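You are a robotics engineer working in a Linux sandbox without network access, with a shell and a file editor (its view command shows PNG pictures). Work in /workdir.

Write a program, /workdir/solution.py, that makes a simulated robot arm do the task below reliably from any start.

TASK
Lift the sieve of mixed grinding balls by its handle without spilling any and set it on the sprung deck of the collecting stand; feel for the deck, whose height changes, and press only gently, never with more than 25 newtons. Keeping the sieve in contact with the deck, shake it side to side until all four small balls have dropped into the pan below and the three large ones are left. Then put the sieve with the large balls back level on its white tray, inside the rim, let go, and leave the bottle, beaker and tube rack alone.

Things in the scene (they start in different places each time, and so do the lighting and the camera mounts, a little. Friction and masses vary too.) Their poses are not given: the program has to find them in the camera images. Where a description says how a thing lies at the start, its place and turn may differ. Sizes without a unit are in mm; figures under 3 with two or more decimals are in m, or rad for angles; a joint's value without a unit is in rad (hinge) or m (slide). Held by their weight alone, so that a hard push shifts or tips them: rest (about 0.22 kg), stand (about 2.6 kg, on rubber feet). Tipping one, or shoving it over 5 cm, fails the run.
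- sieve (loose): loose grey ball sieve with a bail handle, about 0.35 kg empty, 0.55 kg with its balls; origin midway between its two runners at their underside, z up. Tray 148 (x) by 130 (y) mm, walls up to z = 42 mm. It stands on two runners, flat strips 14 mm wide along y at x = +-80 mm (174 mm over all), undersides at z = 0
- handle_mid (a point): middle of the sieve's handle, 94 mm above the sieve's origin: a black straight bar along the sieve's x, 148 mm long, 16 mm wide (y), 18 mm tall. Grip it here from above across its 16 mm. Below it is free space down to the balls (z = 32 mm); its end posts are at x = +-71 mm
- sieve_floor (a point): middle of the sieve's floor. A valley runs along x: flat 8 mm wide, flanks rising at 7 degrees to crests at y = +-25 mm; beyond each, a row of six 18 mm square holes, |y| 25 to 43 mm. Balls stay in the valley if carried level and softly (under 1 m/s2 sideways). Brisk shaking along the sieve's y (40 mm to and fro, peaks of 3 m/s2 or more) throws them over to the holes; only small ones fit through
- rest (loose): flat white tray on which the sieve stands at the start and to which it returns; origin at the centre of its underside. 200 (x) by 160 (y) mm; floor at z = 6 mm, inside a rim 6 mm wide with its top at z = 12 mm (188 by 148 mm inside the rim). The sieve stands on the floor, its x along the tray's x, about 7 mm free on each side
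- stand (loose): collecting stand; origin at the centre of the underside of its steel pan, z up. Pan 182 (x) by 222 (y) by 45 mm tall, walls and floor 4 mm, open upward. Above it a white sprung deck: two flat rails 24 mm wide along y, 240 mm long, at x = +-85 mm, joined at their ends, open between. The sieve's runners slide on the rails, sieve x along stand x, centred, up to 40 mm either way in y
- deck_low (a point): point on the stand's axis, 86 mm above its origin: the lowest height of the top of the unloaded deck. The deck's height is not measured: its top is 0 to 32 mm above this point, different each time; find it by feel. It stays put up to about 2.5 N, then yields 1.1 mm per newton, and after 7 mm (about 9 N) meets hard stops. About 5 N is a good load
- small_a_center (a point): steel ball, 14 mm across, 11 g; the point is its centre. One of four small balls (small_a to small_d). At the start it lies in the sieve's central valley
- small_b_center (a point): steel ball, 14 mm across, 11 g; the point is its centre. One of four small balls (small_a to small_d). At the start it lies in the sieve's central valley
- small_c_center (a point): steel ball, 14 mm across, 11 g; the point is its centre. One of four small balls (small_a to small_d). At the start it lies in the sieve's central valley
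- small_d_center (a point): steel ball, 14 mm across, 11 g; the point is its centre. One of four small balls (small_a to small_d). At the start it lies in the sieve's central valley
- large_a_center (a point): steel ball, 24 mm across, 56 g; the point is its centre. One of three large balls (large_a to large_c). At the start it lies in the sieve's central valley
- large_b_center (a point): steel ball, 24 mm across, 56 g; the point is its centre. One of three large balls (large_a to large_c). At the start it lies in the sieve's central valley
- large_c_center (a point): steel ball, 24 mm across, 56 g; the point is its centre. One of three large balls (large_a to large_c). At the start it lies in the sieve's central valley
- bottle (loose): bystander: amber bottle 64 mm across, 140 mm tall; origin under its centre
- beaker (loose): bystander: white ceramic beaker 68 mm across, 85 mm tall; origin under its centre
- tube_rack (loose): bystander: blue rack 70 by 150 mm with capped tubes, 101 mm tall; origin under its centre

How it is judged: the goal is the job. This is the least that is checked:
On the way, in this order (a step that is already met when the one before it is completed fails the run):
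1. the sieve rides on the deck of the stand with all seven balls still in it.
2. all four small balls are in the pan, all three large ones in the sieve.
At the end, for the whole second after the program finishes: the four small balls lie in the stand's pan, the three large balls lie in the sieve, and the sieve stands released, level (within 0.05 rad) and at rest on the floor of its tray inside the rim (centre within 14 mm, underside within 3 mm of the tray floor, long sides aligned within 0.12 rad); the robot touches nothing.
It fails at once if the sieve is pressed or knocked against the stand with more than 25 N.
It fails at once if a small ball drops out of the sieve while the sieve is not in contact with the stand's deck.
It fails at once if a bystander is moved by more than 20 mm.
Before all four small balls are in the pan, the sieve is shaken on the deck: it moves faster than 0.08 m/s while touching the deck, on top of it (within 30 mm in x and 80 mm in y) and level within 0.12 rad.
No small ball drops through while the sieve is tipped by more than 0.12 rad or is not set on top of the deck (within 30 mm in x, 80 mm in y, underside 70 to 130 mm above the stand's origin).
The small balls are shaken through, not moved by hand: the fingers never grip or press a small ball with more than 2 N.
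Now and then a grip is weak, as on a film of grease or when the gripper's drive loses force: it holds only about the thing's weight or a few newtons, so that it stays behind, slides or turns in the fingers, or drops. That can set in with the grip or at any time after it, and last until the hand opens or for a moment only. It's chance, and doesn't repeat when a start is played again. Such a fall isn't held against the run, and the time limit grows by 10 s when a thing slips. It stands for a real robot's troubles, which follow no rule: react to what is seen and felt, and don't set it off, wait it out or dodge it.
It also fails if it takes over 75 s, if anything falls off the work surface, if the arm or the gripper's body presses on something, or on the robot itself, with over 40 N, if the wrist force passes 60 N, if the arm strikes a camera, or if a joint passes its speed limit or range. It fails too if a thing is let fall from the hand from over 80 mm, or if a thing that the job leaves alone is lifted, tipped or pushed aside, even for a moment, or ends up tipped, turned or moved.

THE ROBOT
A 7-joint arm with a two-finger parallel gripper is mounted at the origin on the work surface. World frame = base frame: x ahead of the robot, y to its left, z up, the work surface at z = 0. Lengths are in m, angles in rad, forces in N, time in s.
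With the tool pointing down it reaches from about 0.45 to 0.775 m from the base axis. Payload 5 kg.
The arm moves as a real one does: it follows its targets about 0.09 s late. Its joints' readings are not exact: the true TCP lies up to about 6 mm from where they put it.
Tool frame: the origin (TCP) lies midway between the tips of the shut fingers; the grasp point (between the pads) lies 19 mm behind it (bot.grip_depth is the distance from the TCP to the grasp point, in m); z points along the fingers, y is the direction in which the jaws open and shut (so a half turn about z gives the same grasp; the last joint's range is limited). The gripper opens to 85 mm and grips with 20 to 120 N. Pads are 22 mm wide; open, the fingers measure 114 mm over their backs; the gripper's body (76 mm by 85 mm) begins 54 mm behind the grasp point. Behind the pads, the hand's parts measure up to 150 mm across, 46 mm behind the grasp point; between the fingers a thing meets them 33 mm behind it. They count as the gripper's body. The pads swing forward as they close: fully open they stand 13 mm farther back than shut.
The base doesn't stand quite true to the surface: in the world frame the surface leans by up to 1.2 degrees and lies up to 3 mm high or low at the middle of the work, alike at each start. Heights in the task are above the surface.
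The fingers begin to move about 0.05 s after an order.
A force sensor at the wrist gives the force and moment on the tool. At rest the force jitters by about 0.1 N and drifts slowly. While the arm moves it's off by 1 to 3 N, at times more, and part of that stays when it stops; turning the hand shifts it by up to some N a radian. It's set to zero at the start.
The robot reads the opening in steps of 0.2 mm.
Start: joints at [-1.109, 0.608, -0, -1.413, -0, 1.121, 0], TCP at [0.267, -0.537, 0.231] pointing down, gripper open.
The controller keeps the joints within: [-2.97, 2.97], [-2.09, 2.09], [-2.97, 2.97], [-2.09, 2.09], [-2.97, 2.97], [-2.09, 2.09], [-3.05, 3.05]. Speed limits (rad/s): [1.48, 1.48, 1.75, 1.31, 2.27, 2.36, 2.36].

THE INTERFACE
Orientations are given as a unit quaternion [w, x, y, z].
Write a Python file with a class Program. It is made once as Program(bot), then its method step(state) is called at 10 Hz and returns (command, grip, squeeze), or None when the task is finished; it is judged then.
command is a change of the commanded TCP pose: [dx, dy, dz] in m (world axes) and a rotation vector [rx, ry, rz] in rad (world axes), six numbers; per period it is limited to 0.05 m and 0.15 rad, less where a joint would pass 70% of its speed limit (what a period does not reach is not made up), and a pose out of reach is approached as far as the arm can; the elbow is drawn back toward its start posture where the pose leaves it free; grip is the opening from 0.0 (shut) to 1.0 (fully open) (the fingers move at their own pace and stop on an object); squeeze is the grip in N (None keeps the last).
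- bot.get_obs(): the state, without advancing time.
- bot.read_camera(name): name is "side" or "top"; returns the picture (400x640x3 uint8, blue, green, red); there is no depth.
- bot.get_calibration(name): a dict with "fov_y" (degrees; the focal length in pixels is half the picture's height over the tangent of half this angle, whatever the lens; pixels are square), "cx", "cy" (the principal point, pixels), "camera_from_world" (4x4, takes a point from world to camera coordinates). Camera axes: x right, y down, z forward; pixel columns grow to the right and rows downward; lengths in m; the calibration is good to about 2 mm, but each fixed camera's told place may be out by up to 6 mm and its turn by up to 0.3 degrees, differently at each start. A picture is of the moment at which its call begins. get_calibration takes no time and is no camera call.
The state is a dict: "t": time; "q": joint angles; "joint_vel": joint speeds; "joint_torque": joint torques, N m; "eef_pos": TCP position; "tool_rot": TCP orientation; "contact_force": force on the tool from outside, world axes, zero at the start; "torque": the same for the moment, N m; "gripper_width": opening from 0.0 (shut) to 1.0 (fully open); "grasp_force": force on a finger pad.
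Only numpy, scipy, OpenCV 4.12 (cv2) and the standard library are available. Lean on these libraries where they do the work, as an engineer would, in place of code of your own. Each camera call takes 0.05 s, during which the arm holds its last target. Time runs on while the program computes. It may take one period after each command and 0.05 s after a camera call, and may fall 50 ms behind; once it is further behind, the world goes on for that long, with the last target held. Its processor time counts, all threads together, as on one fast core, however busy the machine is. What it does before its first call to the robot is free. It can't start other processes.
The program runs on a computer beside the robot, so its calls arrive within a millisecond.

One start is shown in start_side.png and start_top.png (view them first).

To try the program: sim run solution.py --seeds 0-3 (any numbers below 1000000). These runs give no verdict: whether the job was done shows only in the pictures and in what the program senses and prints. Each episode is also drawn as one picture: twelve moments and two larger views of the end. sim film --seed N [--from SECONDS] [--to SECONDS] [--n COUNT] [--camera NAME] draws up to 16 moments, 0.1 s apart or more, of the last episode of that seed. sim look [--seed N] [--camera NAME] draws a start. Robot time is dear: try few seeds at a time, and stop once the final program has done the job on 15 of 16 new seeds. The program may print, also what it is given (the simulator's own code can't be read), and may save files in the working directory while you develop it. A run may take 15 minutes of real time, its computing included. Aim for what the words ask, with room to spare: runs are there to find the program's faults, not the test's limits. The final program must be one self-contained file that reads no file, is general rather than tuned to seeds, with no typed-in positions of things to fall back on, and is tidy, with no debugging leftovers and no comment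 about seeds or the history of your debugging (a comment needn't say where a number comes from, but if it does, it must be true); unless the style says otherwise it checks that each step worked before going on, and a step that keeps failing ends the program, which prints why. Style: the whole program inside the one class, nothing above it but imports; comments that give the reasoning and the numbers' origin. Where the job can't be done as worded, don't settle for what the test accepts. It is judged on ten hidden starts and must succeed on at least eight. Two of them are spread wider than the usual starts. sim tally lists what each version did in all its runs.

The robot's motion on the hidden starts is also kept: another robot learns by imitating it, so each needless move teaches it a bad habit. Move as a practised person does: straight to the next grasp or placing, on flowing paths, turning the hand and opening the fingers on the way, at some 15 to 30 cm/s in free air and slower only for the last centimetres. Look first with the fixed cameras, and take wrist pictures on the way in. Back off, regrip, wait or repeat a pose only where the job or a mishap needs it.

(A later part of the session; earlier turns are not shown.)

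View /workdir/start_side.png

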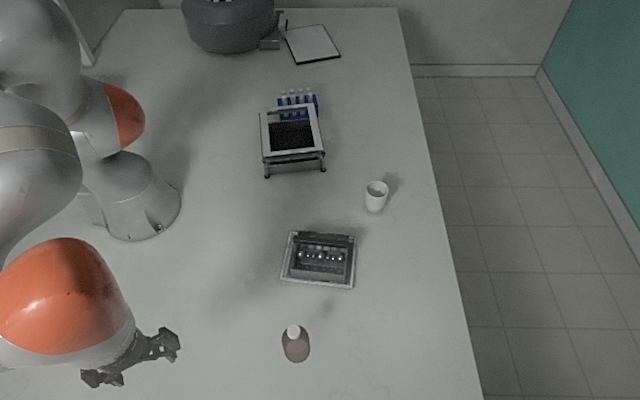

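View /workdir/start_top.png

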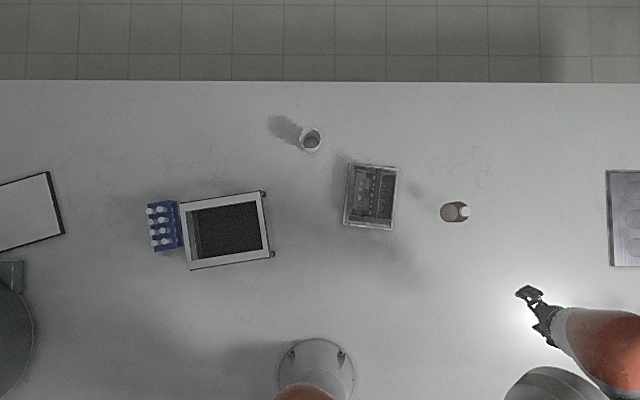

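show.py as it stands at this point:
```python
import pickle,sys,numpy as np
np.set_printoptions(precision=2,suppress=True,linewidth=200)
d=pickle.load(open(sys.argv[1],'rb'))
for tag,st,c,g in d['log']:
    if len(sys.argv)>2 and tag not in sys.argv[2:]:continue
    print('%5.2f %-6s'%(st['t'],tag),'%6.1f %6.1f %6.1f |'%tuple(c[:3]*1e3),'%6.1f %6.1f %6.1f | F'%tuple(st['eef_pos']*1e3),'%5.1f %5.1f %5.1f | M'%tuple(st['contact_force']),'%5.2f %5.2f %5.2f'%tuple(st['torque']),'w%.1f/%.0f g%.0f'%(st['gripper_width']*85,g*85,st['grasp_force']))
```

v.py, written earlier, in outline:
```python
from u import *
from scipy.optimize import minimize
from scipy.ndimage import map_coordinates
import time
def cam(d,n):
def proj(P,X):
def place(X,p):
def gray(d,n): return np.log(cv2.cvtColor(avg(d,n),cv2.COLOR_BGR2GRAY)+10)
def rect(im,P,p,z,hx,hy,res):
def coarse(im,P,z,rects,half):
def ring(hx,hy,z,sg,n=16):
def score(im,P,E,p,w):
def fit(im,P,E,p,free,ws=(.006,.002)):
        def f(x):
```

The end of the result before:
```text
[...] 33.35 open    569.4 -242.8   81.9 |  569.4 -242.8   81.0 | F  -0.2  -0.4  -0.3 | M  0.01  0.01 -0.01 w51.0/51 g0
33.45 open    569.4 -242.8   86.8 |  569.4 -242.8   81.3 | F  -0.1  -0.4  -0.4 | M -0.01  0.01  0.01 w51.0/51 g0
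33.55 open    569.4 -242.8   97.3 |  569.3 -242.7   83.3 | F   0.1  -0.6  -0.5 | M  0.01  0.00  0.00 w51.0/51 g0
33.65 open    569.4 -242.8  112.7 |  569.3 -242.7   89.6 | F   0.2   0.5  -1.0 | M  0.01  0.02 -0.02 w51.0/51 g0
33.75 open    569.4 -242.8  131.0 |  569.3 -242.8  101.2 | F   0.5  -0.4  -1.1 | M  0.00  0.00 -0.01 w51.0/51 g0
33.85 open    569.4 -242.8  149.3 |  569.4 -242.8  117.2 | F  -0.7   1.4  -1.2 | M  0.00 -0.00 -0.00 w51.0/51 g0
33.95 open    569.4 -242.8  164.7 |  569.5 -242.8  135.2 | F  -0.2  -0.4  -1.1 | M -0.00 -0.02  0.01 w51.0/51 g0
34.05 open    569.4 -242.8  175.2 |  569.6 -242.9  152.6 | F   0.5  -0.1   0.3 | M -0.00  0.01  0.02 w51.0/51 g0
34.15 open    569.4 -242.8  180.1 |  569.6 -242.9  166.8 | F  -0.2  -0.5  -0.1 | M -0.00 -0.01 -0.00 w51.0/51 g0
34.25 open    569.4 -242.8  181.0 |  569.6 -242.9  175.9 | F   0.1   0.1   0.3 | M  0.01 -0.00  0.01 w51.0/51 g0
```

View /workdir/pics/film_25_3.png

```bash
cd /workdir; python3 show.py run_189.p feel sit | tail -22; cat > crops.py <<'E'
from v import *
import sys
d=pickle.load(open(sys.argv[1],'rb'));rows=[]
for n in('side','top'):
    P=cam(d,n);r=[]
    for tag,st,im in d['pics']:
        c=proj(P,st['eef_pos']-[0,0,.04]);o=crop(im[n].astype(np.float32),*c,r=50,k=4);cv2.putText(o,'%s %.1f'%(tag,st['t']),(5,20),0,.7,(0,0,255),2);r.append(o)
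    r+=[r[0]*0]*(-len(r)%5);rows+=[np.hstack(r[i:i+5]) for i in range(0,len(r),5)]
cv2.imwrite('z1.png',np.vstack(rows[:5]))
E
python3 crops.py run_189.p
```

View /workdir/z1.png

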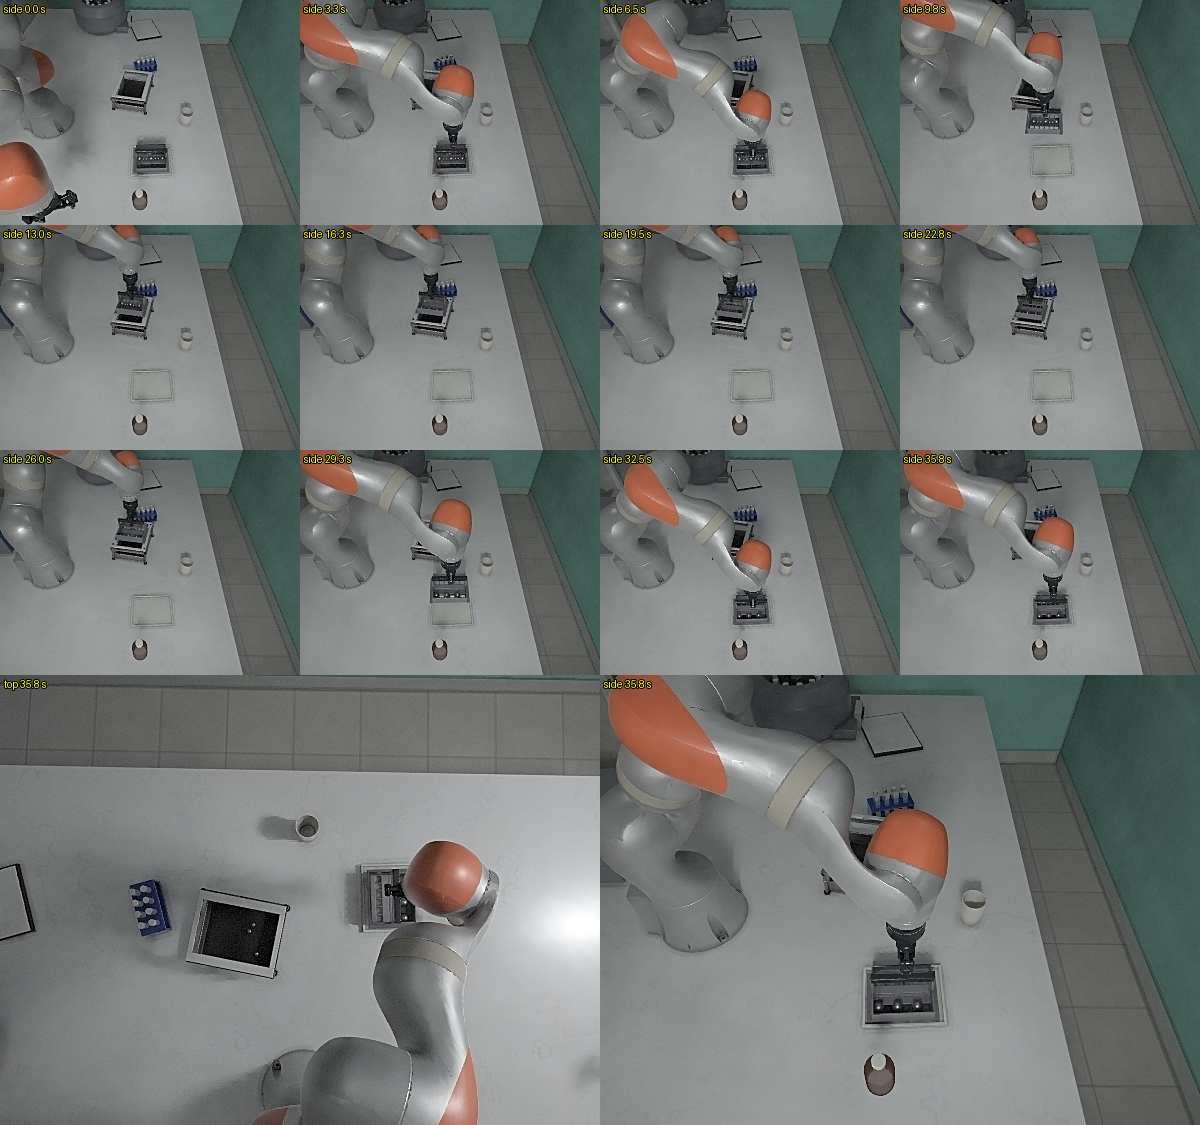

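```text
12.25 feel    455.8  189.3  203.4 |  455.7  189.2  210.0 | F  -0.1  -0.3  -4.9 | M -0.02 -0.04  0.01 w14.9/0 g78
12.35 feel    455.8  189.3  201.6 |  455.7  189.2  205.9 | F  -0.2   0.0  -5.4 | M -0.02 -0.03 -0.01 w14.9/0 g78
12.45 feel    455.8  189.3  201.3 |  455.6  189.2  202.9 | F  -0.2  -0.4  -5.6 | M -0.01 -0.02 -0.00 w14.9/0 g78
12.55 feel    455.8  189.3  200.1 |  455.6  189.2  201.5 | F  -0.6  -0.1  -5.6 | M  0.00 -0.03  0.02 w14.9/0 g78
12.65 feel    455.8  189.3  198.9 |  455.7  189.2  200.8 | F  -0.3  -0.2  -5.4 | M -0.01 -0.02 -0.01 w14.9/0 g78
12.75 feel    455.8  189.3  197.7 |  455.7  189.2  199.7 | F  -0.3  -0.6  -5.4 | M -0.03 -0.03  0.00 w14.9/0 g78
12.85 feel    455.8  189.3  196.5 |  455.7  189.2  198.5 | F  -0.4  -0.2  -5.5 | M -0.02 -0.02  0.01 w14.9/0 g78
12.95 feel    455.8  189.3  195.3 |  455.7  189.2  197.3 | F   0.1   0.0  -5.8 | M -0.01 -0.03 -0.03 w14.9/0 g78
13.05 feel    455.8  189.3  194.1 |  455.7  189.2  196.1 | F  -0.2  -0.0  -5.5 | M -0.01 -0.01  0.00 w14.9/0 g78
13.15 feel    455.8  189.3  192.9 |  455.7  189.2  194.9 | F  -0.1  -0.2  -5.5 | M -0.03 -0.03  0.00 w14.9/0 g78
13.25 feel    455.8  189.3  191.7 |  455.7  189.2  193.7 | F  -0.3  -0.3  -5.4 | M -0.03 -0.01 -0.01 w14.9/0 g78
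13.35 feel    455.8  189.3  190.5 |  455.7  189.2  192.5 | F  -0.2  -0.4  -5.1 | M -0.02 -0.03 -0.01 w14.9/0 g78
13.45 feel    455.8  189.3  189.3 |  455.7  189.2  191.3 | F  -0.4  -0.1  -5.4 | M -0.02 -0.00  0.03 w14.9/0 g78
13.55 feel    455.8  189.3  188.1 |  455.7  189.2  190.1 | F  -0.3   0.1  -5.5 | M -0.01 -0.03 -0.02 w14.9/0 g78
13.65 feel    455.8  189.3  186.9 |  455.7  189.2  188.9 | F   0.3   0.2  -5.5 | M -0.01 -0.04  0.01 w14.9/0 g78
13.75 feel    455.8  189.3  185.7 |  455.7  189.2  187.7 | F  -0.6  -0.4  -4.9 | M -0.01 -0.01  0.01 w14.9/0 g78
13.85 sit     455.8  189.3  185.2 |  455.7  189.3  186.6 | F  -0.9  -0.3  -2.1 | M -0.06  0.11 -0.02 w14.9/0 g78
13.95 sit     455.8  189.3  184.7 |  455.7  189.3  185.6 | F  -1.0   0.3  -1.3 | M -0.08  0.10 -0.00 w14.9/0 g78
14.05 sit     455.8  189.3  184.7 |  455.7  189.3  185.1 | F  -1.3   0.1  -0.6 | M -0.09  0.17 -0.01 w14.9/0 g79
14.15 sit     455.8  189.3  184.7 |  455.7  189.3  184.7 | F  -1.3   0.2  -0.7 | M -0.06  0.17 -0.02 w14.9/0 g79
14.25 sit     455.8  189.3  184.7 |  455.7  189.3  184.7 | F  -1.3   0.4  -0.6 | M -0.08  0.18 -0.01 w14.9/0 g79
14.35 sit     455.8  189.3  184.7 |  455.7  189.3  184.7 | F  -1.2  -0.2  -0.6 | M -0.09  0.18  0.00 w14.9/0 g79
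```

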